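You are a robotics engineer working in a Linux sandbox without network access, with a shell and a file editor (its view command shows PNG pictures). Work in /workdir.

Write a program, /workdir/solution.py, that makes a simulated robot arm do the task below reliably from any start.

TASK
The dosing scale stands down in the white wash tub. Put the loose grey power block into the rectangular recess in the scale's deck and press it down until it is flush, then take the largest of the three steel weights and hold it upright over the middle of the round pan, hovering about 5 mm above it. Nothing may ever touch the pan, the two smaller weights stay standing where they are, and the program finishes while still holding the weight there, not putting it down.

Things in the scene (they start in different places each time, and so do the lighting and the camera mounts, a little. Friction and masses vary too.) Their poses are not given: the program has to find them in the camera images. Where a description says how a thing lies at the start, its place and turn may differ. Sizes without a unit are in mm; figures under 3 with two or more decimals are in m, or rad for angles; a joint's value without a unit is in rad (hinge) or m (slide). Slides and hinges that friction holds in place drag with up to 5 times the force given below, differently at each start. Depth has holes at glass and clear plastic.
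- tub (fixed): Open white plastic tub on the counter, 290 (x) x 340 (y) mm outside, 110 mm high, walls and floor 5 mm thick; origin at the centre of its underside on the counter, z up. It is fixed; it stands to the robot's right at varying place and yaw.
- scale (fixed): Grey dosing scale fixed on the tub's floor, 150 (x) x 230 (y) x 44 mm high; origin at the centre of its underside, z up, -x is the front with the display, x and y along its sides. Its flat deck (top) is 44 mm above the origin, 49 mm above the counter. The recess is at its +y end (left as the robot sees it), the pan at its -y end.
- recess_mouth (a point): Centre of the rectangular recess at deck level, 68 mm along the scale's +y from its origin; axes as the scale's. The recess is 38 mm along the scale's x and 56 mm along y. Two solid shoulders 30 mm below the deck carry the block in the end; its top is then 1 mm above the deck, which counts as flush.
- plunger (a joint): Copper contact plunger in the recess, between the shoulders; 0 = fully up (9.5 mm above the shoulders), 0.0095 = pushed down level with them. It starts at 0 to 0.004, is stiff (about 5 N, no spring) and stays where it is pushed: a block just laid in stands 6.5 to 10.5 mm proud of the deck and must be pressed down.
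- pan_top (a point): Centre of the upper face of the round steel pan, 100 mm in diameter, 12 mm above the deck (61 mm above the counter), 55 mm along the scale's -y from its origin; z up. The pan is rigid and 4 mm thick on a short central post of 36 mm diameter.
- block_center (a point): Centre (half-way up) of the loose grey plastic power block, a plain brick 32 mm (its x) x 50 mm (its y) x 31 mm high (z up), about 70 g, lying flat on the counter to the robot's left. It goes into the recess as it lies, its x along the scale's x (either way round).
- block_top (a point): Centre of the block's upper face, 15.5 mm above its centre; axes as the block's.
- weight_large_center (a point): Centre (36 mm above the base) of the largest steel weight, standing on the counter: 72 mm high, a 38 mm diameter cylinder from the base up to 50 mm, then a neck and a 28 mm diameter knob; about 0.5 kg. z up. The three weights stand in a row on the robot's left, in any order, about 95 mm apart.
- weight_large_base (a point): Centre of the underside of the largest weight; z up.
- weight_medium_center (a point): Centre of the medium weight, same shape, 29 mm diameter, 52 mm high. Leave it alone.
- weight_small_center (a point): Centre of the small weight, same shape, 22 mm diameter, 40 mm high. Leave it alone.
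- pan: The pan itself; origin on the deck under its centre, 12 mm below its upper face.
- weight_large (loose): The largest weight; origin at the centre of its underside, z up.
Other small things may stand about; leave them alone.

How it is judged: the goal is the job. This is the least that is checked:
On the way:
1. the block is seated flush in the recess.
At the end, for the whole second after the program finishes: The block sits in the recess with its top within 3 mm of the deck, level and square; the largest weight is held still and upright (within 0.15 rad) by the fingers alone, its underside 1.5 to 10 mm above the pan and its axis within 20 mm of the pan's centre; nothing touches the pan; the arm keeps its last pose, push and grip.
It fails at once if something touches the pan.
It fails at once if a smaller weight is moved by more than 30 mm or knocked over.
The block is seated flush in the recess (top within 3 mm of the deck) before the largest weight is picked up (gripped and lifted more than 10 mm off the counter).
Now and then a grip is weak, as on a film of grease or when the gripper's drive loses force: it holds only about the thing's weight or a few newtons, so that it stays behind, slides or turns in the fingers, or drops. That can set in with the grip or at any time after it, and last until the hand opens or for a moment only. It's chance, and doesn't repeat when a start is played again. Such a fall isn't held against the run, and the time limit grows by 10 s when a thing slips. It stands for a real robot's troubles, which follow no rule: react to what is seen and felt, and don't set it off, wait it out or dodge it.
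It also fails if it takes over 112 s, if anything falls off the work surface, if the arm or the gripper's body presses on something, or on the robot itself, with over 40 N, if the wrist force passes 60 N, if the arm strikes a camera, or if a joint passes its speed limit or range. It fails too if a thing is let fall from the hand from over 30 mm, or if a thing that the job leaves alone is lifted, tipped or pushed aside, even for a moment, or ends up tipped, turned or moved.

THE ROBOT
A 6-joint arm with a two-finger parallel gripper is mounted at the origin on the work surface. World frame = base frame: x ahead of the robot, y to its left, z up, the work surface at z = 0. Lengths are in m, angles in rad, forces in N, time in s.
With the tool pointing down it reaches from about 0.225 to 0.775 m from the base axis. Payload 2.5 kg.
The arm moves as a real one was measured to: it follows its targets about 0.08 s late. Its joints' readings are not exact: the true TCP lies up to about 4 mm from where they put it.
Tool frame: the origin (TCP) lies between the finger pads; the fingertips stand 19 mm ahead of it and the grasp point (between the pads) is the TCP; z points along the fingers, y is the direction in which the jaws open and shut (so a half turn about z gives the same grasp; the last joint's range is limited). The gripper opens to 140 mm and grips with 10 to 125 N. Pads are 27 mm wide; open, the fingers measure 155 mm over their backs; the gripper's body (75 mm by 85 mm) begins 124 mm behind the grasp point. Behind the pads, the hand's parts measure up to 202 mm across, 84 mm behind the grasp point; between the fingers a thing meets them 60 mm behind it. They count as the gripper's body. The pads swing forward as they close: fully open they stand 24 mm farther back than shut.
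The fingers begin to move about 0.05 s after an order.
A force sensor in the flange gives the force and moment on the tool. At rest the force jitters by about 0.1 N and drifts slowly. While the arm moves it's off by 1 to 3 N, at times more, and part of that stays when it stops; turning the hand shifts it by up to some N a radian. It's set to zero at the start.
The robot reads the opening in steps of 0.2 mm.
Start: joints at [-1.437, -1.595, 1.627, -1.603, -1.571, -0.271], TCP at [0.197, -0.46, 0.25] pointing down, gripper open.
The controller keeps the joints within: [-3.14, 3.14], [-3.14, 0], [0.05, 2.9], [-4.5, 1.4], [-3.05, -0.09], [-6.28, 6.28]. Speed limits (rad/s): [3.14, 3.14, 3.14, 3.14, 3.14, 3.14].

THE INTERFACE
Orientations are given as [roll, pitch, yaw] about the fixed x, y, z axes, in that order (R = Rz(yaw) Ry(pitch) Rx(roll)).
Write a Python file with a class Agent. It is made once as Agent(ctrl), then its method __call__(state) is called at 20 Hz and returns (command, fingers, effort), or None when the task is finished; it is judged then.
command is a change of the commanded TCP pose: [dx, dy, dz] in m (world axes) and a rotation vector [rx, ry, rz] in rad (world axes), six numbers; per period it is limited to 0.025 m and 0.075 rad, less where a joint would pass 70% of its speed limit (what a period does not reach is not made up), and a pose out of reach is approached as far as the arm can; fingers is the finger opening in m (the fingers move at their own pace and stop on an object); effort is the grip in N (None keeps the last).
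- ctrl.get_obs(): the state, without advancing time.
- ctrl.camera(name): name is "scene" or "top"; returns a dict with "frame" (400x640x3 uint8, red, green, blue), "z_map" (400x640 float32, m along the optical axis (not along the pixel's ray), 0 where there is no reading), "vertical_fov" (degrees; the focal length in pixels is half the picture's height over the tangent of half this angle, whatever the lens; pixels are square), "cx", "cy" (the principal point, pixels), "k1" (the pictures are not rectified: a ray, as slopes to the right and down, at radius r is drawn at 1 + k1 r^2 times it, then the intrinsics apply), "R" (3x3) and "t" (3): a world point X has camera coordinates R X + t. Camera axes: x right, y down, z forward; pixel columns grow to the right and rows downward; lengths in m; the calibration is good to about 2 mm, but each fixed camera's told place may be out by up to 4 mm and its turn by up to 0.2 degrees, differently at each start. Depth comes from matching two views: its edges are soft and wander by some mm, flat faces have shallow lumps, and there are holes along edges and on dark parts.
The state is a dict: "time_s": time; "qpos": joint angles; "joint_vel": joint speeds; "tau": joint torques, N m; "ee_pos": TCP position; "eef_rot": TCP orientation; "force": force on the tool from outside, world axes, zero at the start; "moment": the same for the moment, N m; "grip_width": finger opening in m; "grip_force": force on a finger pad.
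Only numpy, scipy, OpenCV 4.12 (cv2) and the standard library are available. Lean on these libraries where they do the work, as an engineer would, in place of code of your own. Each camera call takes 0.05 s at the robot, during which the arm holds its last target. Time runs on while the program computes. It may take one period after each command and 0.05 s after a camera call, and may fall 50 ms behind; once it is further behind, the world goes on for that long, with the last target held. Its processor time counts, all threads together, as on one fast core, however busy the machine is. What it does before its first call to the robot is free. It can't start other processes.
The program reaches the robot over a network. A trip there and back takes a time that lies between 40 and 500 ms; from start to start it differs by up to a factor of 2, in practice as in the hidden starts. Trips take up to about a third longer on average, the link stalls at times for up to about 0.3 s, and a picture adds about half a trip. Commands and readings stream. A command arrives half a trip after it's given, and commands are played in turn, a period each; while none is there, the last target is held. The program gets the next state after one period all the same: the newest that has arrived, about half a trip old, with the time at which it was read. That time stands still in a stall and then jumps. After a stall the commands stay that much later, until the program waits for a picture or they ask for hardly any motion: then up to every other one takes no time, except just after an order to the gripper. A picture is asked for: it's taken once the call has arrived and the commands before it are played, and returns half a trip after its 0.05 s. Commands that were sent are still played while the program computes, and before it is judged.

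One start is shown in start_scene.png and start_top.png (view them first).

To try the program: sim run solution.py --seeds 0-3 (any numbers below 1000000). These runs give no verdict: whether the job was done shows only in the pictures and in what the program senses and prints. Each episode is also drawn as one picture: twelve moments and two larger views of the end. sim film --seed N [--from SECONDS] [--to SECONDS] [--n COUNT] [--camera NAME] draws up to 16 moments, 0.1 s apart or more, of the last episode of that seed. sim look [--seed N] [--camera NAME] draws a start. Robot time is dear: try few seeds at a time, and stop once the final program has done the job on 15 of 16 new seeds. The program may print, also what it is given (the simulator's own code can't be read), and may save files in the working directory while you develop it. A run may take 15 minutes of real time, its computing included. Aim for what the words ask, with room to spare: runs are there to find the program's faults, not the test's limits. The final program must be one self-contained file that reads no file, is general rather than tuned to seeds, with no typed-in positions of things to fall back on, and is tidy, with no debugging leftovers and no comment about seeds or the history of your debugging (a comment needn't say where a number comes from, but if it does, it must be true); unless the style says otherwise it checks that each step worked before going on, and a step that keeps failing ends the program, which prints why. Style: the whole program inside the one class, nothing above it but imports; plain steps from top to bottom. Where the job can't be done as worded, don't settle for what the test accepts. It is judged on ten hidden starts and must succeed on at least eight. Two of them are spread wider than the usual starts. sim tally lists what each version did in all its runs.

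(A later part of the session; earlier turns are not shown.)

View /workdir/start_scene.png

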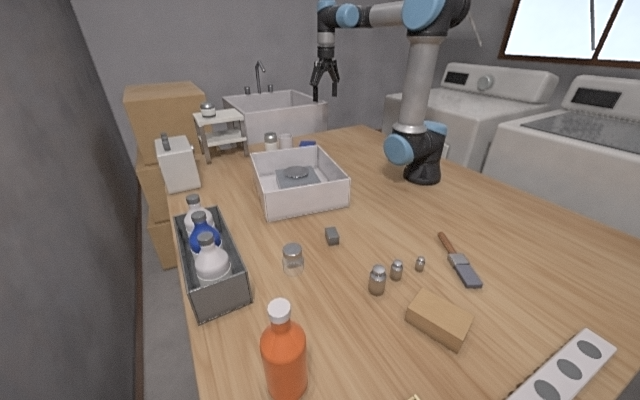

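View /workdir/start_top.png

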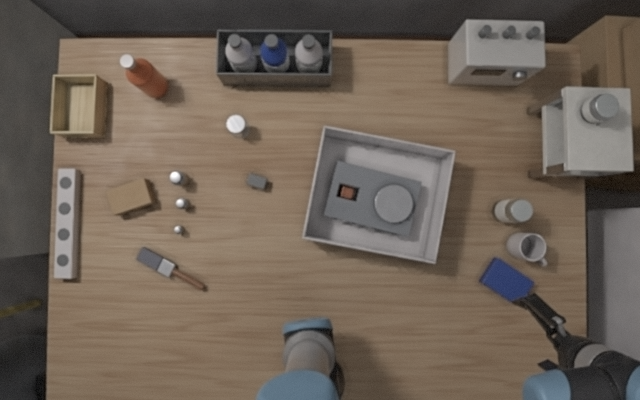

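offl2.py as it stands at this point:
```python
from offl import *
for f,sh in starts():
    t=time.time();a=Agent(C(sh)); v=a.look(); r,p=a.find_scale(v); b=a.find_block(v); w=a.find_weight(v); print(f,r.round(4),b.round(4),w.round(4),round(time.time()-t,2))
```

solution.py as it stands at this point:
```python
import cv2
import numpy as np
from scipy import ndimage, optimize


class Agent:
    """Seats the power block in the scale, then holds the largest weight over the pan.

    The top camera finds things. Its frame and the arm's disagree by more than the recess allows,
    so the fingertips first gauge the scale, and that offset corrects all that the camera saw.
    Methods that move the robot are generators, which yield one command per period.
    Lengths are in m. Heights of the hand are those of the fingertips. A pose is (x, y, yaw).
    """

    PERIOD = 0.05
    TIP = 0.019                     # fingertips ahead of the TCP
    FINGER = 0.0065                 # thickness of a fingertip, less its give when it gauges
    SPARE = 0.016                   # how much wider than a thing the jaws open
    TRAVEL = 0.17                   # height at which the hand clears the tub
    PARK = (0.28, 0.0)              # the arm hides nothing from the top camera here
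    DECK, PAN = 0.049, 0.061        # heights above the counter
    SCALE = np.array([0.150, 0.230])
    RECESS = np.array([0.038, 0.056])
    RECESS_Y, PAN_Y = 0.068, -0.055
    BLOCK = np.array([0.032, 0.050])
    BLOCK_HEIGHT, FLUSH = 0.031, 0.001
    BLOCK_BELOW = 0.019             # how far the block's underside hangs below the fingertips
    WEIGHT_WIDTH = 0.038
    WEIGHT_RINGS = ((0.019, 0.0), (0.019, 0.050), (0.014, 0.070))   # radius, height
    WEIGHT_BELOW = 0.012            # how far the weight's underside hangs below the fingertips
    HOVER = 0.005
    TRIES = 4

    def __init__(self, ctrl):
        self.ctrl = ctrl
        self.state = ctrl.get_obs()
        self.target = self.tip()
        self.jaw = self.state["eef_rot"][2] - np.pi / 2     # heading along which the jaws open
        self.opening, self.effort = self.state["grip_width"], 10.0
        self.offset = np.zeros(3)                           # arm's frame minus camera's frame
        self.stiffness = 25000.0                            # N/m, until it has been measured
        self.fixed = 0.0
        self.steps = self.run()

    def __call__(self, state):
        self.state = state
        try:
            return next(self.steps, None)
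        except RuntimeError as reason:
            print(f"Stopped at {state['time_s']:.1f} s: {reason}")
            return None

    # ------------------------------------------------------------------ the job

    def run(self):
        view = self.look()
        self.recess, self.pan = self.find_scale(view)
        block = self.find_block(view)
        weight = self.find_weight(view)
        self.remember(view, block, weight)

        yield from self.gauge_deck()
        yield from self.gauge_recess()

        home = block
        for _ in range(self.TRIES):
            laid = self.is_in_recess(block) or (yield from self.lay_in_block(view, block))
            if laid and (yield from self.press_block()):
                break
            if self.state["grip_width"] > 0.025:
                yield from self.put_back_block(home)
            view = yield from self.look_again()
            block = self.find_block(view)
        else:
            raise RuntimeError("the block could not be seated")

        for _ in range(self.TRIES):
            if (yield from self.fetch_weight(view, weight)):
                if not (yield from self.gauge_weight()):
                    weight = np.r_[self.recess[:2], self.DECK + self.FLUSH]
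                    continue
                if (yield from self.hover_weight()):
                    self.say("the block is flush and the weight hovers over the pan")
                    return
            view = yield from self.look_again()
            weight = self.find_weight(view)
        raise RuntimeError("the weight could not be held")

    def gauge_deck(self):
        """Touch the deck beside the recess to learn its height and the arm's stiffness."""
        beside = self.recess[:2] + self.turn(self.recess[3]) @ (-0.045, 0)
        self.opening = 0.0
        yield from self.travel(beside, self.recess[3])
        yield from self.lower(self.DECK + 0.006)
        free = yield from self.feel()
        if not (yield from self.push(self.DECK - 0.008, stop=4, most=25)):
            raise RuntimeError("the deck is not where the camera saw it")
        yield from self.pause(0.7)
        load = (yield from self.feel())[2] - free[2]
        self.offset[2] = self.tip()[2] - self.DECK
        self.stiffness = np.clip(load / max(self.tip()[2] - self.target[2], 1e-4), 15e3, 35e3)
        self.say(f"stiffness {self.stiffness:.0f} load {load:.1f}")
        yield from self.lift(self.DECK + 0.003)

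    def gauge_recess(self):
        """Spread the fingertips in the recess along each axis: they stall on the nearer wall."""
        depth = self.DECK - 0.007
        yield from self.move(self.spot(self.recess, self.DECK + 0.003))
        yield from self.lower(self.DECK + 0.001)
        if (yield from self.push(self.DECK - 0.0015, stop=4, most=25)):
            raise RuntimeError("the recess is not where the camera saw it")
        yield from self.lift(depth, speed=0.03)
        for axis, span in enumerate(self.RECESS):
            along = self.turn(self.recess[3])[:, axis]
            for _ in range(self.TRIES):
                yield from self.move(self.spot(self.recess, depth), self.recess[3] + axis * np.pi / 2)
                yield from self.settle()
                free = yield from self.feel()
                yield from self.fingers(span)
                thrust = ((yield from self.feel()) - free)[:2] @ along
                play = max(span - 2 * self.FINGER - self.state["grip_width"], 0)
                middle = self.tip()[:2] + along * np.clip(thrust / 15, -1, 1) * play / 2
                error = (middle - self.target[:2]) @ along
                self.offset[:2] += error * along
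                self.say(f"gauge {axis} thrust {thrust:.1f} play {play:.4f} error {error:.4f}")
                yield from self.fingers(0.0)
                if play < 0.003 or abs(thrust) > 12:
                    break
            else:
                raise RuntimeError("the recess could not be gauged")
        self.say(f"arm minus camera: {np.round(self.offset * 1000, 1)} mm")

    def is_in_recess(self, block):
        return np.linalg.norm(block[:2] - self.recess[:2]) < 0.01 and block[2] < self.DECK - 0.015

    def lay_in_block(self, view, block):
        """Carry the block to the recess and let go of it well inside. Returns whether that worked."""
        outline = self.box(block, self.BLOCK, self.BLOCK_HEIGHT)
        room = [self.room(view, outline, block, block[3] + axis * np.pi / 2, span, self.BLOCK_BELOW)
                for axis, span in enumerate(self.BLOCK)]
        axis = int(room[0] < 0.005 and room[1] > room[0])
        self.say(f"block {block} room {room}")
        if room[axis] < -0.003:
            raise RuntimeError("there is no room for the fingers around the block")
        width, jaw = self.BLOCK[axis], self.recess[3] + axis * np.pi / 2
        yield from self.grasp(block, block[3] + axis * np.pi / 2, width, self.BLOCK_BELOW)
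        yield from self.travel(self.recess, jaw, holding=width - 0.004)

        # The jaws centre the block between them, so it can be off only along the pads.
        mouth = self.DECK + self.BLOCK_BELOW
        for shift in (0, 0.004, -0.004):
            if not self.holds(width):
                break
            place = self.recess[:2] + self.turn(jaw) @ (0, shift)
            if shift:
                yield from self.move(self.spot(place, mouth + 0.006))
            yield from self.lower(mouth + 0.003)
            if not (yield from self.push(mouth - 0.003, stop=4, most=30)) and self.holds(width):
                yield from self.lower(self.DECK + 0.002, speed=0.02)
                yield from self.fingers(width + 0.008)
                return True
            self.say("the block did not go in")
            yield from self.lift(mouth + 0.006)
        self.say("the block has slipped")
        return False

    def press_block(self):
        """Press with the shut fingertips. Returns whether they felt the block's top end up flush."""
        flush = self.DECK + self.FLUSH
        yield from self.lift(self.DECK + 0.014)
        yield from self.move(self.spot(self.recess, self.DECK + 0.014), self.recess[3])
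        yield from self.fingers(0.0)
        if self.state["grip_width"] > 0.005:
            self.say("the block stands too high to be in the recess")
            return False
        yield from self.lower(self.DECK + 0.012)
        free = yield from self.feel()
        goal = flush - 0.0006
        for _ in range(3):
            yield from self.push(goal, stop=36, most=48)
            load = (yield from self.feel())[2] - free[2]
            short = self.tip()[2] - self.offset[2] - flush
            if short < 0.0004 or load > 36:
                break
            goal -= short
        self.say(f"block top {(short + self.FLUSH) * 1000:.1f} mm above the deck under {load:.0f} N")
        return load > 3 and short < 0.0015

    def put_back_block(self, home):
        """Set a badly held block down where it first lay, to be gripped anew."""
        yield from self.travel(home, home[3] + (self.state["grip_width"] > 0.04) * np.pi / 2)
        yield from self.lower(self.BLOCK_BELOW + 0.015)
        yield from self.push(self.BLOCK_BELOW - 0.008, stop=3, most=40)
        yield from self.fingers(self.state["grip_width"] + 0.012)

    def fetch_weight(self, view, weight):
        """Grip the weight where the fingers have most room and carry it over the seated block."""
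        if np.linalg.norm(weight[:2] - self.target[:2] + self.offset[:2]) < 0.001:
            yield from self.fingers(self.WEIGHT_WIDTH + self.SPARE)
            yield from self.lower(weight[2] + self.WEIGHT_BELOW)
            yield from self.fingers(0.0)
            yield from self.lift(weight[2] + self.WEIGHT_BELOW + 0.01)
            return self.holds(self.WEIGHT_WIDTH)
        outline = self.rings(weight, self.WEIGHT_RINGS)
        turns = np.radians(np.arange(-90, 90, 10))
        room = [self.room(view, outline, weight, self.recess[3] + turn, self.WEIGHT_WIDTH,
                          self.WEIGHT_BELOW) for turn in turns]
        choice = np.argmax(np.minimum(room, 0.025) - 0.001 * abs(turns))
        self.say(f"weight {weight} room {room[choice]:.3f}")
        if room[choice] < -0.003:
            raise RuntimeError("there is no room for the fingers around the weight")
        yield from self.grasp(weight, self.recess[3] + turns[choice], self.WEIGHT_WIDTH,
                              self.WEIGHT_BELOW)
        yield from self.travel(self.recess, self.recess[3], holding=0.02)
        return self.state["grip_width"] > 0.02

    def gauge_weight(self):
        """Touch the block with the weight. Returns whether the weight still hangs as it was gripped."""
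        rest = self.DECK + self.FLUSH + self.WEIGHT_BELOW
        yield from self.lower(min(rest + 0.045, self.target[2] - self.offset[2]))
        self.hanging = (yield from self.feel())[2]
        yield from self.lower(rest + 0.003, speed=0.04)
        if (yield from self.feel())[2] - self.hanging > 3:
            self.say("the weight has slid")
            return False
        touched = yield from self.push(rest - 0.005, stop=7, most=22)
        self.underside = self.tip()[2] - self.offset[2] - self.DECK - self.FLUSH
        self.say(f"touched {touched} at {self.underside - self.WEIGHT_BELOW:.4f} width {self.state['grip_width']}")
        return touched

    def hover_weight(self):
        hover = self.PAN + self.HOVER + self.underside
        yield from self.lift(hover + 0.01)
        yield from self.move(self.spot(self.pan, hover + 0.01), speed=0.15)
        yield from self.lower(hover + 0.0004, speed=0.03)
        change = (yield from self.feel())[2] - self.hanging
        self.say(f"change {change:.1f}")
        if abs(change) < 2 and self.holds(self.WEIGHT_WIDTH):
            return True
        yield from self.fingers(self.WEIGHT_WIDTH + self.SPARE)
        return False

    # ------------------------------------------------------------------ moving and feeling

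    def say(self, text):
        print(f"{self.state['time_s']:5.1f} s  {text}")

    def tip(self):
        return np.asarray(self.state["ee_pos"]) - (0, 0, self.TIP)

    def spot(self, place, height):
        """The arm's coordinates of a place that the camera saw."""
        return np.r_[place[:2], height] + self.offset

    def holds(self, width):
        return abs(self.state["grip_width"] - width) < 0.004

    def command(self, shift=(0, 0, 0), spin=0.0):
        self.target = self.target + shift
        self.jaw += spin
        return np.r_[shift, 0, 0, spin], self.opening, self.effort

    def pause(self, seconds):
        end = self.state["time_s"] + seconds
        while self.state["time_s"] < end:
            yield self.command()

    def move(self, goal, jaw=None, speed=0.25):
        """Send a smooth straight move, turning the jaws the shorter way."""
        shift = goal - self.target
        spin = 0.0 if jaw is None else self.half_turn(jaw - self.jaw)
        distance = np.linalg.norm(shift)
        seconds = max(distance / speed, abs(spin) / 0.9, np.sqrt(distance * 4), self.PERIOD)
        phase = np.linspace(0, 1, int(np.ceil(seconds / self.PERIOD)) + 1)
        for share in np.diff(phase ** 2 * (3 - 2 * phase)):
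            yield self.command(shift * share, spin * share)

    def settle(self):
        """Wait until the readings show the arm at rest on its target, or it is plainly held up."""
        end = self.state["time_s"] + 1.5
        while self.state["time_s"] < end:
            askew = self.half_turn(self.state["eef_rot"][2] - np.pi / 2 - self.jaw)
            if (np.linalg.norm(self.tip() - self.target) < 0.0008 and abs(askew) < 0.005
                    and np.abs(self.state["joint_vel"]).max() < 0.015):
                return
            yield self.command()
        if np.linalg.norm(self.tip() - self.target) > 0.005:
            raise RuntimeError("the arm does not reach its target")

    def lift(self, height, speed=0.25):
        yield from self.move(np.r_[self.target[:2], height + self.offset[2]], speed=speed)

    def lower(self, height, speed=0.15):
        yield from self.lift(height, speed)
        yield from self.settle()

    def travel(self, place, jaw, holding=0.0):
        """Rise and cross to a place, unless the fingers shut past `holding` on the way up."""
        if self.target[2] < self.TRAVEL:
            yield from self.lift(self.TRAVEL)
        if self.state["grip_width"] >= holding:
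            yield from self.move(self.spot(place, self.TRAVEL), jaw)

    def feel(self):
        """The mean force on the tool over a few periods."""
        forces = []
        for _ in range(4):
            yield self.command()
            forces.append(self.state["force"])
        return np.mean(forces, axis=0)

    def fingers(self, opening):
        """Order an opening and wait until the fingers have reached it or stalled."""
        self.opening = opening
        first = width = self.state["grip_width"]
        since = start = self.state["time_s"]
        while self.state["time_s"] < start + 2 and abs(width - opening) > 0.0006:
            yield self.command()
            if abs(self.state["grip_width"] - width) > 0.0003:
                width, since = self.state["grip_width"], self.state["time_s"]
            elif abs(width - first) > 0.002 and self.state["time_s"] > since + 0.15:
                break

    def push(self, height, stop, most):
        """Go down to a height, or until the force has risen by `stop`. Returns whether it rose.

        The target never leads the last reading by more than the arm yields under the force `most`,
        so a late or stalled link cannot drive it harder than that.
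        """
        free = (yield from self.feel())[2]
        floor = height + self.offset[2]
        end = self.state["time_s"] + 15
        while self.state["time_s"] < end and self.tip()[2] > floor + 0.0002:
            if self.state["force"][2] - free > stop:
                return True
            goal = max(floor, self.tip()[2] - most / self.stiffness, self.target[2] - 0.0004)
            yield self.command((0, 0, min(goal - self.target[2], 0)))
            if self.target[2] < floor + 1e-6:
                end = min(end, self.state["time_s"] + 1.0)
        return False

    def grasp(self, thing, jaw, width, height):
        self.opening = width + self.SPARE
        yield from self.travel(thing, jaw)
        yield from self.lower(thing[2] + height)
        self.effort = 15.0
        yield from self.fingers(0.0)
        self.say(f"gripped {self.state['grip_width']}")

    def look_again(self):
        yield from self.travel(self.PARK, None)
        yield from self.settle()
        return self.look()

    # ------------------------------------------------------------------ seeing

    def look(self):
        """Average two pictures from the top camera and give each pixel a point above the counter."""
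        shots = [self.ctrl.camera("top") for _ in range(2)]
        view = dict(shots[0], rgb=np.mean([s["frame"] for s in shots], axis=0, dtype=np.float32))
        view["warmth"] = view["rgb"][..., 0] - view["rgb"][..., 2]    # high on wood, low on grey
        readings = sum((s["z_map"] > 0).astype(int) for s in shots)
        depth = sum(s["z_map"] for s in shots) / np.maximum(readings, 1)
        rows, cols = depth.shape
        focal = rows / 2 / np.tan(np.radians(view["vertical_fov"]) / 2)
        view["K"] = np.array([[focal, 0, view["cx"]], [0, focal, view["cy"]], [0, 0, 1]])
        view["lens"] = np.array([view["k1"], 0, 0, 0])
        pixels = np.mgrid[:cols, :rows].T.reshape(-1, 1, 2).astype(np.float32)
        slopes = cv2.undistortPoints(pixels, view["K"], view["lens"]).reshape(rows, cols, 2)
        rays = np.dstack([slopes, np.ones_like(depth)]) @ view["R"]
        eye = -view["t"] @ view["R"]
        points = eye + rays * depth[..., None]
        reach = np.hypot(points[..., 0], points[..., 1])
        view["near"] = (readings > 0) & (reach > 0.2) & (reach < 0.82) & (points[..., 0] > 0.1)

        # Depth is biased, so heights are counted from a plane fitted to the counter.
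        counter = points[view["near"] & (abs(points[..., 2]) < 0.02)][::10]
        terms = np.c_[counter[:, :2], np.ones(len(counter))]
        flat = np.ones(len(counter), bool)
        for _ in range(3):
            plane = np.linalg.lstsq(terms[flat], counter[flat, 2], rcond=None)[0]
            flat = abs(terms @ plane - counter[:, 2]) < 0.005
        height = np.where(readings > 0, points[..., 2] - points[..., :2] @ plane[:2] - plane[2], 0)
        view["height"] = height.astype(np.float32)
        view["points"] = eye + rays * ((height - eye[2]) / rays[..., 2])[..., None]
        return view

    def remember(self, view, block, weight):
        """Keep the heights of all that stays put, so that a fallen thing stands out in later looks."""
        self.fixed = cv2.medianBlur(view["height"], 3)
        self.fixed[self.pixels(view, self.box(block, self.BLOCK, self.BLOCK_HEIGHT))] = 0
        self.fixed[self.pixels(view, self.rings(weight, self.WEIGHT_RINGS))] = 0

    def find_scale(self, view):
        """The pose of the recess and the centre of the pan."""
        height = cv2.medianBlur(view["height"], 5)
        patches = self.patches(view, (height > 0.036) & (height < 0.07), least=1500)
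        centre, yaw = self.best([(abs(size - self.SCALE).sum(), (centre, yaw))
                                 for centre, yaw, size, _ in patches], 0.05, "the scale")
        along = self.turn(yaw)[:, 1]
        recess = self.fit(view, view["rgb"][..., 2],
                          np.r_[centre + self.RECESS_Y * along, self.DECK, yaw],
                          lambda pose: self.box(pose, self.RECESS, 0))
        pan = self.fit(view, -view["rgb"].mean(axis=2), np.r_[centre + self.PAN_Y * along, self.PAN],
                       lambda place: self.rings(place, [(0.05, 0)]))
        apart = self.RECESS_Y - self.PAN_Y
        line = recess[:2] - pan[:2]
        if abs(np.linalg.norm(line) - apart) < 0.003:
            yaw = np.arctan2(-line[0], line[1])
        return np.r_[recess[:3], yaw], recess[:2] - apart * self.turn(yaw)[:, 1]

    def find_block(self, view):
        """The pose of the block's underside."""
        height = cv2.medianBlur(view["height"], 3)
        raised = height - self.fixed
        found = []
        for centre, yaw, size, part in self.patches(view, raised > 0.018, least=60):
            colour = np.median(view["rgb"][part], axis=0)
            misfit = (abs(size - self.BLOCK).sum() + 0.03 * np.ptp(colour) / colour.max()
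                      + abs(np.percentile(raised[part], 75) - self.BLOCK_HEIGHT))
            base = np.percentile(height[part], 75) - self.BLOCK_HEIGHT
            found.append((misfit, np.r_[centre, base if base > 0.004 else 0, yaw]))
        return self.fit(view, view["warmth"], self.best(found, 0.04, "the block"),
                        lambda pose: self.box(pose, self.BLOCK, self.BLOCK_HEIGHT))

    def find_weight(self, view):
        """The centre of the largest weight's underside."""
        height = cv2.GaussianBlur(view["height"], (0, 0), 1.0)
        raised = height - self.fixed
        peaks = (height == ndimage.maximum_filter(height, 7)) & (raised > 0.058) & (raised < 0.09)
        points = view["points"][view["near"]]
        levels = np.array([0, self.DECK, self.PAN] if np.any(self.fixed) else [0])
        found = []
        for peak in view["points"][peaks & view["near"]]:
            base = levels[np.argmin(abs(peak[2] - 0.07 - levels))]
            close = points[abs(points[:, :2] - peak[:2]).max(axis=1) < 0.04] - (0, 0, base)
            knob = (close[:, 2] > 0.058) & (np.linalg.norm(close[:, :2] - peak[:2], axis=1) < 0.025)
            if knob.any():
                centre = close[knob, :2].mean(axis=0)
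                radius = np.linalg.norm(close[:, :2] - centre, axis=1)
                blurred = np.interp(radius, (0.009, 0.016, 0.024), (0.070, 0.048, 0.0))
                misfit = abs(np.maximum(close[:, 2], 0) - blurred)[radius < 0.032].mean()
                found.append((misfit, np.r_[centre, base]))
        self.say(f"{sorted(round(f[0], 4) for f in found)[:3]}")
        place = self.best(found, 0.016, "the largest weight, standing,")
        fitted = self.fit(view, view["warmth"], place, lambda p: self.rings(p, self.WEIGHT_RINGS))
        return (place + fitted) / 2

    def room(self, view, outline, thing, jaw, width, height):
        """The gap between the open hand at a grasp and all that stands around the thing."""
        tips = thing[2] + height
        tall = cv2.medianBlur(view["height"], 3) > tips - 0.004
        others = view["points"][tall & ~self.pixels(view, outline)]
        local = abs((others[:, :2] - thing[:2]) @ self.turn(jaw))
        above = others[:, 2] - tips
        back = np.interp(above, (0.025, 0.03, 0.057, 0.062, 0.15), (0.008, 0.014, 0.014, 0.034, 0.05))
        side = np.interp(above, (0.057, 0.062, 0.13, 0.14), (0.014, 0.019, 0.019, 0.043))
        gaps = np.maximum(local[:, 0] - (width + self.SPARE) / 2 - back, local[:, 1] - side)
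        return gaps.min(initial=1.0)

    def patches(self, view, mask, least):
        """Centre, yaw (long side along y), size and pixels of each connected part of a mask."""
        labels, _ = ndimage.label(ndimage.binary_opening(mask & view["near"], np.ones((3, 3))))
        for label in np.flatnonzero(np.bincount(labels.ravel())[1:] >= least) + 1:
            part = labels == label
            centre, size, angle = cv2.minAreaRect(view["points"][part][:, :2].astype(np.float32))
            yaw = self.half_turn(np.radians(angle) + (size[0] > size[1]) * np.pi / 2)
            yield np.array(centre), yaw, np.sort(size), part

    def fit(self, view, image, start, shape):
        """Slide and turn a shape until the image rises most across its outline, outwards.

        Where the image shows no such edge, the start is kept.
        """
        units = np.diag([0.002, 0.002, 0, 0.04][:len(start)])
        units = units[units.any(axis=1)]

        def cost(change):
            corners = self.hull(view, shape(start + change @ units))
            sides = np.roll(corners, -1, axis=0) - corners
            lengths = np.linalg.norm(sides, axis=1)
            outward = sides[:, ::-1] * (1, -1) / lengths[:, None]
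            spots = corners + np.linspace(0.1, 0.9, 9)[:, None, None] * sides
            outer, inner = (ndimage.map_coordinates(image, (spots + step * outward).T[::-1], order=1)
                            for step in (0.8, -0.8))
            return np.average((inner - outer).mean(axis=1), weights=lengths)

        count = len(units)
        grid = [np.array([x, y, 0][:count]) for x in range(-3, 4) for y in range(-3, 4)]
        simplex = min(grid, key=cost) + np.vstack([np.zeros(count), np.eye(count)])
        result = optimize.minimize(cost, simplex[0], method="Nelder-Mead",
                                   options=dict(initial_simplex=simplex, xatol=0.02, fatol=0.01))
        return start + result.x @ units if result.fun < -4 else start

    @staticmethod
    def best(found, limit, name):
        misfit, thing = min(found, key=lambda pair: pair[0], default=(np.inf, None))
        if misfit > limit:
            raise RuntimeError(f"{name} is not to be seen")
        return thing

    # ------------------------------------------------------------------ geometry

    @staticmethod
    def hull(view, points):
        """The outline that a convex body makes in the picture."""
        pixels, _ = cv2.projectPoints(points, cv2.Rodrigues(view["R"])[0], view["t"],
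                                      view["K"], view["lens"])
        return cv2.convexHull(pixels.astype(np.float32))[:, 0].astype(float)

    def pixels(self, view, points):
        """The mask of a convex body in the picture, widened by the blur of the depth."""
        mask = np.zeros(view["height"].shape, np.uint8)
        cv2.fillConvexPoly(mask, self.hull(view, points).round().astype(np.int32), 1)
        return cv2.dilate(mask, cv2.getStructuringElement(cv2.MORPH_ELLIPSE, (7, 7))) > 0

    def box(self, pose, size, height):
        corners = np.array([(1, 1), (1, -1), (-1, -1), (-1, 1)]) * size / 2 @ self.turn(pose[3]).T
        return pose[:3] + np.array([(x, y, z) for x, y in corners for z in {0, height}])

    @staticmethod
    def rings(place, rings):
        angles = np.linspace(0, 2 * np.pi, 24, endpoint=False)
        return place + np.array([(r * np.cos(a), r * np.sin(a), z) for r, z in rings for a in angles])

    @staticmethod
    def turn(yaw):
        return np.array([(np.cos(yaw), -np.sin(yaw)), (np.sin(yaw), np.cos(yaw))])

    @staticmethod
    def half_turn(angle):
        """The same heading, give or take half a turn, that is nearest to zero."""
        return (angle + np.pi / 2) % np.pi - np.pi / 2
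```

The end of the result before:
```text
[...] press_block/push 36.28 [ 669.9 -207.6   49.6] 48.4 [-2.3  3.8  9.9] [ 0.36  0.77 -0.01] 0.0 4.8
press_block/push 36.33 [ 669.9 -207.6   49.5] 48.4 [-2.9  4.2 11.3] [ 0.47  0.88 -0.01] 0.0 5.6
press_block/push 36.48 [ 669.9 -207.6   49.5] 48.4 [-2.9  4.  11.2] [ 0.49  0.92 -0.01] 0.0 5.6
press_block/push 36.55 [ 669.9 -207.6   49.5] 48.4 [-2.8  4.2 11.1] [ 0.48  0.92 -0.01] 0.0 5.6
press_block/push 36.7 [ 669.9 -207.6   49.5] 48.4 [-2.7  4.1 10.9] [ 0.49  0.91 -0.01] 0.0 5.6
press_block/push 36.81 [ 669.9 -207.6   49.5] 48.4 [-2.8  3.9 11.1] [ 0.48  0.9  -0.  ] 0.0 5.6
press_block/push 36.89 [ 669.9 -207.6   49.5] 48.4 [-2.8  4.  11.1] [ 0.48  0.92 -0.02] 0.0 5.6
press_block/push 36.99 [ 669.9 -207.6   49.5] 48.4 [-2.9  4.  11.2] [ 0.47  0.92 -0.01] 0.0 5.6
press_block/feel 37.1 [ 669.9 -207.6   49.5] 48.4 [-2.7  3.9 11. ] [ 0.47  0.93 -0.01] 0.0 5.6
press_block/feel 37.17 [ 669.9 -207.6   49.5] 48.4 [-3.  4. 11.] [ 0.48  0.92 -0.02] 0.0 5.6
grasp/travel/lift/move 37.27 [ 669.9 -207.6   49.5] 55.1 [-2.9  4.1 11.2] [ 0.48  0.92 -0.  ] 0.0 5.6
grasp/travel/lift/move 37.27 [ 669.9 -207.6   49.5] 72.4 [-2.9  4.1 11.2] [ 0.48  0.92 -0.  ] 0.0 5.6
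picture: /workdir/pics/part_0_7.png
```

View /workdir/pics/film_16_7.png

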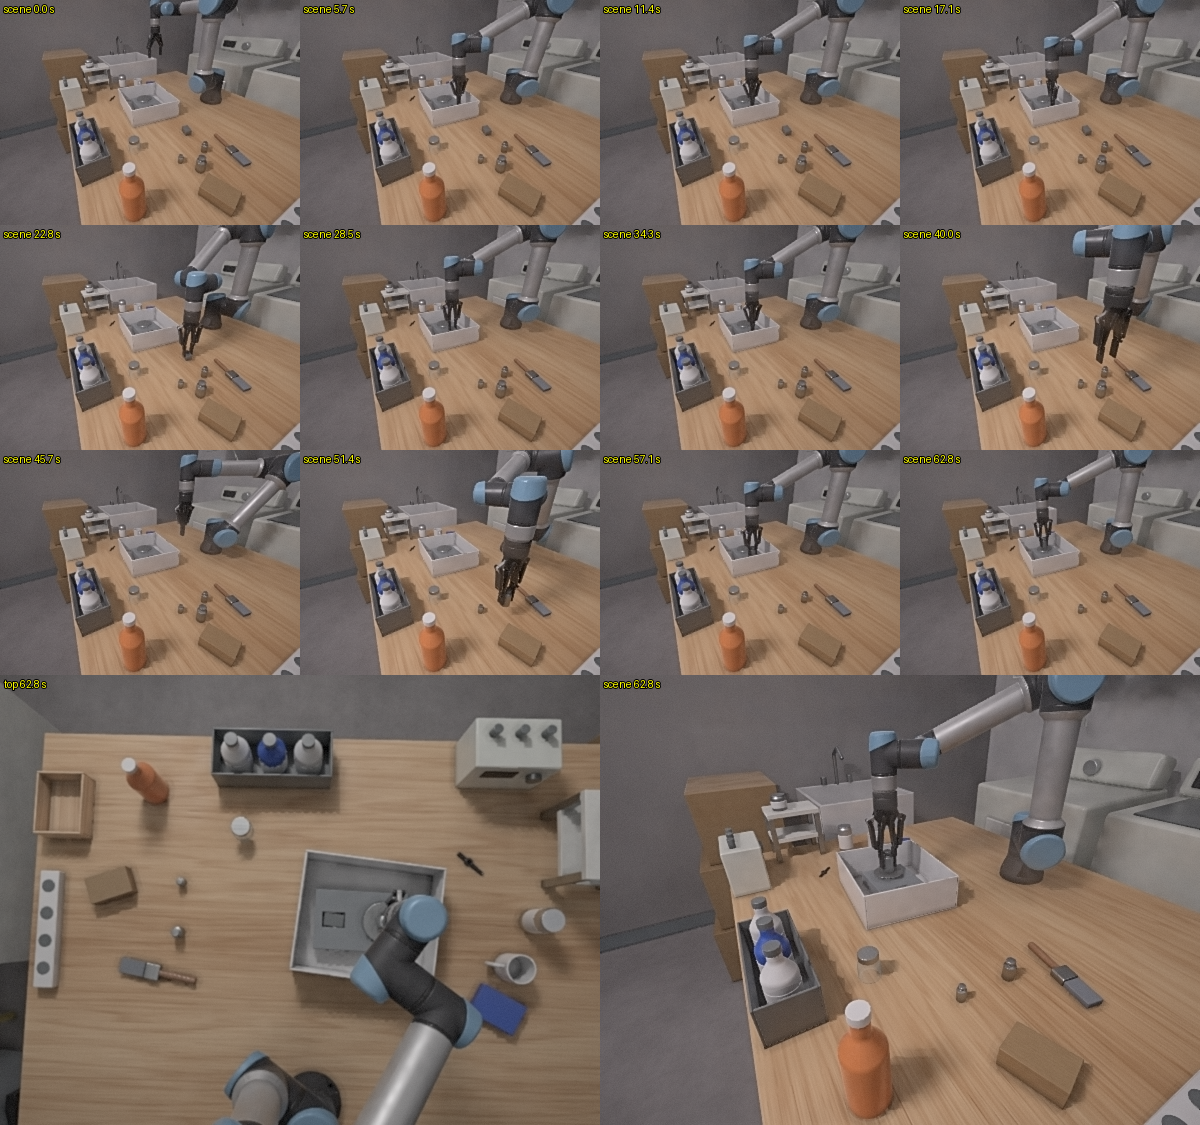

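```bash
cd /workdir; python3 - <<'E'
s=open('solution.py').read()
def between(a,b,new):
    global s
    i=s.index(a); j=s.index(b,i); s=s[:i]+new+s[j:]
def rep(a,b):
    global s
    assert s.count(a)==1,(a,s.count(a)); s=s.replace(a,b)
between("        home = block\n","    def gauge_deck",'''        yield from self.seat_block(view, block)
        yield from self.hold_weight(view, weight)
        self.say("the block is flush and the weight hovers over the pan")

''')
rep("15e3, 35e3","12e3, 40e3")
between("    def is_in_recess","    def press_block",'''    def seat_block(self, view, block):
        home = block
        for _ in range(self.TRIES):
            inside = np.linalg.norm(block[:2] - self.recess[:2]) < 0.01 and block[2] < self.DECK - 0.015
            if inside:
                yield from self.travel(self.recess, self.recess[3])
            else:
                inside = yield from self.lay_in_block(view, block)
            if inside and (yield from self.press_block()):
                return
            if self.holding():
                yield from self.put_back_block(home)
            view = yield from self.look_again()
            block = self.find_block(view)
        raise RuntimeError("the block could not be seated")

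    def lay_in_block(self, view, block):
        """Carry the block to the recess and let go of it well inside. Returns whether that worked."""
        outline = self.box(block, self.BLOCK, self.BLOCK_HEIGHT)
        room = [self.room(view, outline, block, block[3] + axis * np.pi / 2, span, self.BLOCK_BELOW)
                for axis, span in enumerate(self.BLOCK)]
        axis = int(room[0] < 0.005 and room[1] > room[0])
        self.say(f"block {block} room {room}")
        if room[axis] < -0.003:
            raise RuntimeError("there is no room for the fingers around the block")
        width, jaw = self.BLOCK[axis], self.recess[3] + axis * np.pi / 2
        yield from self.grasp(block, block[3] + axis * np.pi / 2, width, self.BLOCK_BELOW)
        yield from self.travel(self.recess, jaw)
        yield from self.lower(self.DECK + self.BLOCK_HEIGHT + 0.005)

        # The jaws centre the block between them, so it can be off only along the pads.
        mouth = self.DECK + self.BLOCK_BELOW
        for shift in (0, 0.004, -0.004):
            yield from self.move(self.spot(self.recess[:2] + self.turn(jaw) @ (0, shift), mouth + 0.003),
                                 speed=0.04)
            yield from self.settle()
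            blocked = yield from self.push(mouth - 0.003, stop=4, most=30)
            if not self.holding():
                self.say("the block has slipped out")
                return False
            if not blocked:
                yield from self.lower(self.DECK + 0.002, speed=0.02)
                yield from self.release(width + 0.008)
                return True
            self.say("the block met the rim")
            yield from self.lift(mouth + 0.003)
        return False

''')
between("    def press_block","        free = yield from self.feel()\n        goal",'''    def press_block(self):
        """Press with the shut fingertips. Returns whether they felt the block's top end up flush."""
        flush = self.DECK + self.FLUSH
        yield from self.lower(self.DECK + 0.014)
        yield from self.fingers(0.0)
        if self.state["grip_width"] > 0.005:
            self.say("the block stands too high to be in the recess")
            self.held = self.state["grip_width"]
            return False
        yield from self.move(self.spot(self.recess, self.DECK + 0.012), self.recess[3])
        yield from self.settle()
''')
between("    def put_back_block","    # ------------------------------------------------------------------ moving",'''    def put_back_block(self, home):
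        """Set a badly held block down where it first lay, to be gripped anew."""
        yield from self.travel(home, home[3] + (self.held > self.BLOCK.mean()) * np.pi / 2)
        yield from self.lower(self.BLOCK_BELOW + 0.015)
        yield from self.push(self.BLOCK_BELOW - 0.008, stop=3, most=40)
        yield from self.release(self.held + self.SPARE)

    def hold_weight(self, view, weight):
        yield from self.grasp_weight(view, weight)
        for _ in range(self.TRIES + 1):
            if np.linalg.norm(self.target[:2] - self.spot(self.recess, 0)[:2]) > 0.02:
                yield from self.travel(self.recess, self.recess[3])
            underside = yield from self.gauge_weight()
            if not self.holding():
                self.say("the weight has slipped out")
                view = yield from self.look_again()
                yield from self.grasp_weight(view, self.find_weight(view))
            elif underside is None:
                self.say("the weight has shifted in the fingers: gripping it anew on the block")
                yield from self.release(self.WEIGHT_WIDTH + self.SPARE)
                yield from self.lower(self.DECK + self.FLUSH + self.WEIGHT_BELOW)
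                yield from self.grip(self.WEIGHT_WIDTH)
            elif (yield from self.hover_weight(underside)):
                return
        raise RuntimeError("the weight could not be held")

    def grasp_weight(self, view, weight):
        """Grip the weight's body from the side that leaves the fingers most room."""
        outline = self.rings(weight, self.WEIGHT_RINGS)
        turns = np.radians(np.arange(-90, 90, 10))
        room = [self.room(view, outline, weight, self.recess[3] + turn, self.WEIGHT_WIDTH,
                          self.WEIGHT_BELOW) for turn in turns]
        choice = np.argmax(np.minimum(room, 0.025) - 0.001 * abs(turns))
        self.say(f"weight {weight} room {room[choice]:.3f}")
        if room[choice] < -0.003:
            raise RuntimeError("there is no room for the fingers around the weight")
        yield from self.grasp(weight, self.recess[3] + turns[choice], self.WEIGHT_WIDTH,
                              self.WEIGHT_BELOW)

    def gauge_weight(self):
        """Touch the seated block with the weight, to learn how far it hangs below the fingertips.

        Returns None if it touches too early, having slid or turned in the fingers.
        """
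        top = self.DECK + self.FLUSH
        yield from self.move(self.spot(self.recess, top + 0.076), self.recess[3], speed=0.15)
        yield from self.settle()
        self.hanging = (yield from self.feel())[2]
        yield from self.lower(top + self.WEIGHT_BELOW + 0.003, speed=0.04)
        if not self.holding() or (yield from self.feel())[2] - self.hanging > 3:
            return None
        if not (yield from self.push(top + self.WEIGHT_BELOW - 0.005, stop=7, most=22)):
            return None
        self.say(f"touched at {self.tip()[2] - self.offset[2] - top - self.WEIGHT_BELOW:.4f}")
        return self.tip()[2] - self.offset[2] - top

    def hover_weight(self, underside):
        """Bring the weight over the pan. Returns whether it still hangs free there."""
        hover = self.PAN + self.HOVER + underside + self.WEIGHT_FORCE / self.stiffness
        yield from self.lift(hover + 0.01)
        yield from self.move(self.spot(self.pan, hover + 0.01), speed=0.15)
        yield from self.lower(hover, speed=0.03)
        change = (yield from self.feel())[2] - self.hanging
        self.say(f"change {change:.1f}")
        return self.holding() and change < self.WEIGHT_FORCE / 2

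''')
between("    def holds(","    def command",'''    def holding(self):
        return self.held > 0 and abs(self.state["grip_width"] - self.held) < 0.004

    def lost(self):
        return self.held > 0 and not self.holding()

''')
rep('''        """Send a smooth straight move, turning the jaws the shorter way."""''','''        """Send a smooth straight move, turning the jaws the shorter way. Losing a thing ends it."""''')
rep('''            yield self.command(shift * share''','''            if self.lost():
                return
            yield self.command(shift * share''')
between("    def travel(","    def feel",'''    def travel(self, place, jaw=None):
        yield from self.lift(self.TRAVEL)
        yield from self.move(self.spot(place, self.TRAVEL), jaw)

''')
rep("> floor + 0.0002:","> floor + 0.0002 and not self.lost():")
between("    def grasp(self","    # ------------------------------------------------------------------ seeing",'''    def grasp(self, thing, jaw, width, height):
        self.opening = width + self.SPARE
        yield from self.travel(thing, jaw)
        yield from self.lower(thing[2] + height)
        yield from self.grip(width)

    def grip(self, width):
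        """The jaws are ordered only a little past the thing, so they don't shut on it if it slips."""
        self.effort = 15.0
        yield from self.fingers(width - 0.006)
        self.held = width
        self.say(f"gripped {self.state['grip_width']} {self.state['grip_force']:.1f}")

    def release(self, opening):
        self.held = 0.0
        yield from self.fingers(opening)

    def look_again(self):
        """Move the empty hand out of the top camera's way and look."""
        if self.state["grip_force"] > 2 and self.held:
            yield from self.release(self.state["grip_width"] + self.SPARE)
        self.held = 0.0
        yield from self.travel(self.PARK)
        yield from self.settle()
        return self.look()

''')
rep("        self.fixed = 0.0\n","        self.held = 0.0\n        self.fixed = 0.0\n")
rep("    HOVER =","    WEIGHT_FORCE = 4.9              # N\n    HOVER =")
between("        peaks = (height ==","        self.say(f\"{sorted",'''        points = view["points"][view["near"]]
        levels = np.array([0, self.DECK, self.PAN] if np.any(self.fixed) else [0])
        found = []
        for centre, _, size, part in self.patches(view, raised > 0.058, least=12):
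            base = levels[np.argmin(abs(height[part].max() - 0.071 - levels))]
            radius = np.linalg.norm(points[:, :2] - centre, axis=1)
            close = radius < 0.03
            blurred = np.interp(radius[close], (0.009, 0.016, 0.024), (0.070, 0.048, 0.0))
            misfit = abs(np.maximum(points[close, 2] - base, 0) - blurred).sum() / max(close.sum(), 1)
            found.append((misfit + 0.3 * abs(size - 0.023).sum(), np.r_[centre, base]))
            if size[1]<.06: print('   ',centre.round(3),size.round(3),round(misfit,4))
''')
open('solution.py','w').write(s)
E
python3 offl2.py
```

```text
    [0.702 0.184] [0.038 0.04 ] 0.0209
    [ 0.673 -0.084] [0.006 0.021] 0.0198
    [ 0.565 -0.591] [0.006 0.018] 0.0415
    [ 0.489 -0.09 ] [0.007 0.027] 0.0229
    [ 0.453 -0.649] [0.017 0.046] 0.0239
    [0.387 0.343] [0.019 0.025] 0.0088
  0.0 s  [np.float64(0.0107), np.float64(0.0254), np.float64(0.0287)]
data/1799216124154.pkl [ 0.5664 -0.1888  0.049  -0.0474] [ 0.5391  0.1077  0.     -0.0268] [0.3873 0.3436 0.    ] 0.65
    [0.709 0.208] [0.036 0.042] 0.0212
    [ 0.571 -0.588] [0.006 0.016] 0.0428
    [0.445 0.24 ] [0.016 0.017] 0.0089
    [ 0.402 -0.531] [0.011 0.039] 0.025
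    [ 0.399 -0.596] [0.013 0.034] 0.0267
  0.0 s  [np.float64(0.0129), np.float64(0.0309), np.float64(0.0331)]
data/1799216124289.pkl [ 0.6174 -0.1295  0.049  -0.2769] [ 0.5809  0.1749  0.     -0.179 ] [0.4464 0.2414 0.    ] 0.57
    [0.693 0.199] [0.034 0.036] 0.0166
    [ 0.568 -0.585] [0.004 0.011] 0.0426
    [0.481 0.42 ] [0.019 0.024] 0.009
    [ 0.393 -0.435] [0.012 0.037] 0.0276
    [ 0.133 -0.489] [0.017 0.059] 0.0706
  0.0 s  [np.float64(0.0105), np.float64(0.0238), np.float64(0.0349)]
data/1799216125527.pkl [ 0.5301 -0.0878  0.049  -0.1415] [0.5358 0.1986 0.     0.7712] [0.482  0.4206 0.    ] 0.47
    [0.658 0.223] [0.036 0.037] 0.019
    [ 0.562 -0.585] [0.018 0.031] 0.0528
    [0.592 0.157] [0.008 0.018] 0.0208
    [0.576 0.378] [0.019 0.022] 0.0087
    [0.513 0.143] [0.006 0.009] 0.0206
    [0.448 0.129] [0.008 0.019] 0.0196
    [ 0.395 -0.576] [0.011 0.034] 0.0285
    [ 0.395 -0.507] [0.007 0.024] 0.026
  0.0 s  [np.float64(0.0101), np.float64(0.0254), np.float64(0.0266)]
data/1799216125698.pkl [0.544  0.0438 0.049  0.1626] [ 0.3742  0.3087  0.     -0.0114] [0.5762 0.3786 0.    ] 0.52
    [0.685 0.217] [0.035 0.039] 0.0198
    [ 0.559 -0.587] [0.012 0.023] 0.0524
    [ 0.549 -0.082] [0.008 0.02 ] 0.0212
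    [ 0.53  -0.137] [0.009 0.042] 0.0221
    [ 0.521 -0.191] [0.009 0.035] 0.0214
    [ 0.494 -0.328] [0.007 0.035] 0.0227
    [0.423 0.434] [0.016 0.022] 0.0077
    [ 0.421 -0.535] [0.01 0.04] 0.0234
    [ 0.416 -0.594] [0.014 0.051] 0.0316
  0.0 s  [np.float64(0.01), np.float64(0.0265), np.float64(0.0279)]
data/1799216142739.pkl [ 0.668  -0.2067  0.049  -0.2567] [ 0.4766  0.1469  0.     -0.4314] [0.4242 0.4343 0.    ] 0.63
    [0.702 0.222] [0.04 0.04] 0.0223
    [0.607 0.247] [0.021 0.021] 0.0069
    [ 0.561 -0.59 ] [0.012 0.026] 0.0484
    [ 0.386 -0.508] [0.02  0.051] 0.0241
    [ 0.401 -0.57 ] [0.008 0.025] 0.0246
    [ 0.372 -0.571] [0.007 0.013] 0.0277
  0.0 s  [np.float64(0.008), np.float64(0.0297), np.float64(0.0325)]
data/1799216145806.pkl [ 0.5849 -0.1084  0.049  -0.208 ] [0.5376 0.2889 0.     0.0753] [0.6081 0.2482 0.    ] 0.54
    [0.813 0.086] [0.002 0.022] 0.0274
    [0.692 0.2  ] [0.036 0.037] 0.018
    [ 0.568 -0.583] [0.006 0.014] 0.0435
    [0.481 0.421] [0.018 0.021] 0.0094
    [ 0.399 -0.439] [0.013 0.027] 0.0254
  0.0 s  [np.float64(0.0113), np.float64(0.026), np.float64(0.0297)]
logs/16947817.pkl [ 0.53   -0.0878  0.049  -0.1414] [0.5359 0.1982 0.     0.7992] [0.482  0.4213 0.    ] 0.54
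    [0.658 0.223] [0.036 0.037] 0.0186
    [ 0.563 -0.585] [0.018 0.034] 0.0525
    [0.588 0.156] [0.009 0.038] 0.0212
    [0.576 0.379] [0.019 0.022] 0.0079
    [0.454 0.132] [0.008 0.025] 0.0192
    [ 0.393 -0.573] [0.01  0.037] 0.0298
    [ 0.395 -0.507] [0.005 0.024] 0.0259
  0.0 s  [np.float64(0.0096), np.float64(0.0241), np.float64(0.0267)]
logs/16954648.pkl [0.544  0.0437 0.049  0.1624] [ 0.3741  0.308   0.     -0.0227] [0.5762 0.3788 0.    ] 0.47
    [0.708 0.208] [0.036 0.04 ] 0.02
    [ 0.57  -0.588] [0.008 0.019] 0.0464
    [0.445 0.239] [0.016 0.019] 0.0082
    [ 0.404 -0.532] [0.011 0.03 ] 0.0246
    [ 0.401 -0.595] [0.011 0.031] 0.0276
  0.0 s  [np.float64(0.0115), np.float64(0.0289), np.float64(0.0304)]
logs/17300857.pkl [ 0.6174 -0.1295  0.049  -0.277 ] [ 0.5808  0.1748  0.     -0.1586] [0.4464 0.2408 0.    ] 0.38
    [0.703 0.185] [0.039 0.04 ] 0.0229
    [ 0.566 -0.591] [0.006 0.015] 0.0395
    [ 0.461 -0.085] [0.006 0.008] 0.0232
    [ 0.453 -0.648] [0.017 0.046] 0.0231
    [0.388 0.343] [0.019 0.027] 0.0095
  0.0 s  [np.float64(0.0118), np.float64(0.032), np.float64(0.0328)]
logs/17304320.pkl [ 0.5664 -0.189   0.049  -0.0474] [ 0.5392  0.1075  0.     -0.0145] [0.388  0.3434 0.    ] 0.39
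    [0.701 0.223] [0.039 0.039] 0.021
    [0.608 0.247] [0.021 0.024] 0.0061
    [ 0.561 -0.589] [0.012 0.024] 0.0471
    [ 0.391 -0.507] [0.017 0.05 ] 0.0236
    [ 0.39  -0.572] [0.009 0.028] 0.0296
    [ 0.353 -0.551] [0.008 0.011] 0.0215
    [ 0.131 -0.48 ] [0.021 0.059] 0.0654
  0.0 s  [np.float64(0.007), np.float64(0.0294), np.float64(0.0307)]
logs/17307211.pkl [ 0.5849 -0.1085  0.049  -0.2086] [0.5379 0.2889 0.     0.0655] [0.6087 0.2483 0.    ] 0.39
    [0.684 0.213] [0.034 0.034] 0.0171
    [ 0.677 -0.104] [0.006 0.011] 0.021
    [ 0.559 -0.588] [0.011 0.025] 0.0515
    [ 0.542 -0.088] [0.011 0.025] 0.021
    [ 0.531 -0.137] [0.01  0.048] 0.0216
    [ 0.494 -0.316] [0.005 0.017] 0.0247
    [ 0.494 -0.342] [0.008 0.025] 0.0227
    [0.423 0.434] [0.02  0.022] 0.0077
    [ 0.423 -0.536] [0.012 0.038] 0.0228
    [ 0.412 -0.596] [0.017 0.047] 0.0308
  0.0 s  [np.float64(0.009), np.float64(0.0236), np.float64(0.0254)]
logs/17314334.pkl [ 0.6681 -0.2067  0.049  -0.2573] [ 0.4766  0.1471  0.     -0.4232] [0.4241 0.4348 0.    ] 0.43
    [0.683 0.187] [0.037 0.038] 0.02
    [ 0.564 -0.59 ] [0.006 0.015] 0.0453
    [0.534 0.265] [0.018 0.021] 0.0107
    [ 0.464 -0.034] [0.005 0.013] 0.0188
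    [ 0.413 -0.597] [0.013 0.041] 0.0299
    [ 0.404 -0.274] [0.006 0.011] 0.0195
  0.0 s  [np.float64(0.013), np.float64(0.0271), np.float64(0.0283)]
logs/17376465.pkl [ 0.5709 -0.1352  0.049  -0.0867] [ 0.384   0.2575  0.     -0.5479] [0.5336 0.2675 0.    ] 0.39
    [0.687 0.196] [0.037 0.042] 0.0225
    [ 0.563 -0.589] [0.008 0.021] 0.0421
    [0.506 0.416] [0.019 0.021] 0.0117
    [ 0.355 -0.468] [0.016 0.048] 0.0212
    [ 0.339 -0.529] [0.011 0.038] 0.0266
    [0.336 0.033] [0.006 0.018] 0.0231
    [ 0.329 -0.044] [0.005 0.016] 0.0195
    [ 0.31  -0.214] [0.008 0.045] 0.0206
  0.0 s  [np.float64(0.0136), np.float64(0.0267), np.float64(0.0297)]
logs/17423268.pkl [ 0.4609 -0.0451  0.049  -0.0284] [ 0.3999  0.2106  0.     -0.2454] [0.506  0.4168 0.    ] 0.43
```

```bash
cd /workdir; cat > ed.py <<'E'
s=open('solution.py').read()
def between(a,b,new):
    global s
    i=s.index(a); j=s.index(b,i); s=s[:i]+new+s[j:]
def rep(a,b):
    global s
    assert s.count(a)==1,(a,s.count(a)); s=s.replace(a,b)
def save(): open('solution.py','w').write(s)
E
python3 - <<'E'
from ed import *
between("        raised = height - self.fixed\n        points","        self.say(f\"{sorted",'''        points = view["points"][view["near"]]
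        found = []
        for base in (0, self.DECK, self.PAN) if np.any(self.fixed) else (0,):
            knobs = (height > base + 0.058) & (height > self.fixed + 0.03)
            for centre, _, size, _ in self.patches(view, knobs, least=12):
                radius = np.linalg.norm(points[:, :2] - centre, axis=1)
                close = radius < 0.03
                if size[1] < 0.04 and close.any():
                    blurred = np.interp(radius[close], (0.009, 0.016, 0.024), (0.070, 0.048, 0.0))
                    misfit = abs(np.maximum(points[close, 2] - base, 0) - blurred).mean()
                    found.append((misfit + 0.3 * abs(size - 0.02).sum(), np.r_[centre, base]))
''')
rep('self.best(found, 0.016,','self.best(found, 0.022,')
between("    def holding(","    def command",'''    def holding(self):
        return self.held > 0 and not self.slipped

''')
rep("            if self.lost():","            if self.slipped:")
rep("not self.lost():","not self.slipped:")
rep("        self.state = state\n","        self.state = state\n        self.slipped |= state[\"grip_width\"] < self.held - 0.004\n")
rep("        self.held = 0.0\n        self.fixed","        self.held, self.slipped = 0.0, False\n        self.fixed")
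rep('''        self.held = width
''','''        self.held = width
        if self.state["grip_width"] > width + 0.004:
            yield from self.release(self.state["grip_width"] + 0.006)
            self.slipped = True
''')
rep('''        if self.state["grip_force"] > 2 and self.held:
            yield from self.release(self.state["grip_width"] + self.SPARE)
        self.held = 0.0
''','''        self.held, self.slipped = 0.0, False
''')
save()
E
cat > inj.sh <<'E'
# usage: inj.sh name seed "condition" periods
cat solution.py wrap.txt > $1.py
cat >> $1.py <<F
_B2=Agent
class Agent(_B2):
    left=None
    def __call__(s, st):
        c=super().__call__(st)
        if c is None: return c
        w=s.where(); p=s.target-s.offset
        if s.left is None and s.holding() and ($3): s.left=$4; print('INJECT',st['time_s'],w,p.round(3))
        if s.left: s.left-=1; return c[0], s.held+0.002, c[2]
        return c
F
sim run $1.py --seeds $2 | grep -v "gauge [01]\|stiffness\|peaks_"
E
python3 offl2.py | grep " s " 
bash inj.sh iA 2 "'lay_in_block/travel/move' in w and p[1]<0.14" 4 > A.txt &
bash inj.sh iB 3 "'hold_weight/travel/move' in w and p[1]<0.2" 4 > B.txt &
bash inj.sh iC 5 "'gauge_weight/move' in w and p[2]<0.15" 4 > C.txt &
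wait; cat A.txt B.txt C.txt
```

```text
  0.0 s  [np.float64(0.0107), np.float64(0.0243), np.float64(0.0287)]
  0.0 s  [np.float64(0.0111), np.float64(0.0331), np.float64(0.0333)]
  0.0 s  [np.float64(0.0105), np.float64(0.0256), np.float64(0.0349)]
  0.0 s  [np.float64(0.0096), np.float64(0.0236), np.float64(0.0248)]
  0.0 s  [np.float64(0.0095), np.float64(0.0247), np.float64(0.029)]
  0.0 s  [np.float64(0.0077), np.float64(0.0297), np.float64(0.0336)]
  0.0 s  [np.float64(0.0103), np.float64(0.0278), np.float64(0.0297)]
  0.0 s  [np.float64(0.0089), np.float64(0.0241), np.float64(0.0285)]
  0.0 s  [np.float64(0.0097), np.float64(0.0304), np.float64(0.0307)]
  0.0 s  [np.float64(0.0118), np.float64(0.031), np.float64(0.0453)]
  0.0 s  [np.float64(0.0077), np.float64(0.0276), np.float64(0.0325)]
  0.0 s  [np.float64(0.0082), np.float64(0.0254), np.float64(0.0254)]
  0.0 s  [np.float64(0.0115), np.float64(0.0253), np.float64(0.0265)]
  0.0 s  [np.float64(0.0122), np.float64(0.0249), np.float64(0.0279)]
seed 2: stopped at 70.20 s: the force at the wrist passed 60 N (70.2 s, 0.33 s of it while the program computed)
  peaks (forces smoothed over 0.04 s; joint_speed as a share of its limit): {'wrist_N': 64.72, 'joint_speed': 0.59}
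  printed:
      0.0 s  [np.float64(0.0097), np.float64(0.0304), np.float64(0.0307)]
     18.7 s  arm minus camera: [-8.4 -2.6 -0.8] mm
     18.7 s  block [ 0.5808244   0.17476996  0.         -0.15856813] room [np.float64(0.059394620123330674), np.float64(0.08339462012333068)]
     23.4 s  gripped 0.03105 15.8
    INJECT 24.4417 seat_block/lay_in_block/travel/move [0.586 0.131 0.17 ]
     26.0 s  the block has slipped out
     28.0 s  block [ 0.58135176  0.1877325   0.01677768 -1.09389094] room [np.float64(0.07107442143585554), np.float64(0.052529125394062876)]
     32.9 s  gripped 0.03151 14.8
     43.1 s  the block stands too high to be in the recess
     66.0 s  block [0.59314168 0.18364042 0.01596231 1.51829202] room [np.float64(0.07699998919961139), np.float64(0.043999989199611386)]
seed 2 drawn, picture: /workdir/pics/film_17_2.png
1 run
seed 3: ran (46.52 s, 0.3 s of it while the program computed)
  peaks (forces smoothed over 0.04 s; joint_speed as a share of its limit): {'wrist_N': 23.99, 'joint_speed': 0.56}
  printed:
      0.0 s  [np.float64(0.0118), np.float64(0.031), np.float64(0.0453)]
     16.8 s  arm minus camera: [-3.5  1.5 -0.9] mm
     16.8 s  block [ 0.53920944  0.10754236  0.         -0.01452439] room [np.float64(0.10186509646409724), np.float64(0.1221043372671366)]
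     21.5 s  gripped 0.03128 15.7
     34.0 s  block top 1.2 mm above the deck under 10 N
     34.0 s  weight [0.38803826 0.34337273 0.        ] room 0.044
     39.2 s  gripped 0.03726 16.9
    INJECT 40.75 hold_weight/travel/move [0.44  0.189 0.17 ]
     42.0 s  the weight has slipped out
     43.4 s  []
    Stopped at 43.4 s: the largest weight, standing, is not to be seen
    logs/17668815.pkl
seed 3 drawn, picture: /workdir/pics/film_18_3.png
1 run
seed 5: ran (51.33 s, 0.24 s of it while the program computed)
  peaks (forces smoothed over 0.04 s; joint_speed as a share of its limit): {'wrist_N': 17.86, 'joint_speed': 0.59}
  printed:
      0.0 s  [np.float64(0.0077), np.float64(0.0276), np.float64(0.0325)]
     18.6 s  arm minus camera: [-2.2 -2.4 -0.9] mm
     18.6 s  block [0.53785575 0.28886962 0.         0.06549588] room [np.float64(0.021136786365968115), np.float64(0.027419861988196466)]
     23.2 s  gripped 0.03105 15.9
     37.7 s  block top 1.2 mm above the deck under 10 N
     37.7 s  weight [0.60871857 0.24828687 0.        ] room 0.031
     42.2 s  gripped 0.03726 17.0
    INJECT 44.625 hold_weight/gauge_weight/move [ 0.585 -0.109  0.144]
     45.6 s  the weight has slipped out
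     47.8 s  [np.float64(0.0539), np.float64(0.0581), np.float64(0.0729)]
    Stopped at 47.8 s: the largest weight, standing, is not to be seen
    logs/17677424.pkl
seed 5 drawn, picture: /workdir/pics/film_19_5.png
1 run
```

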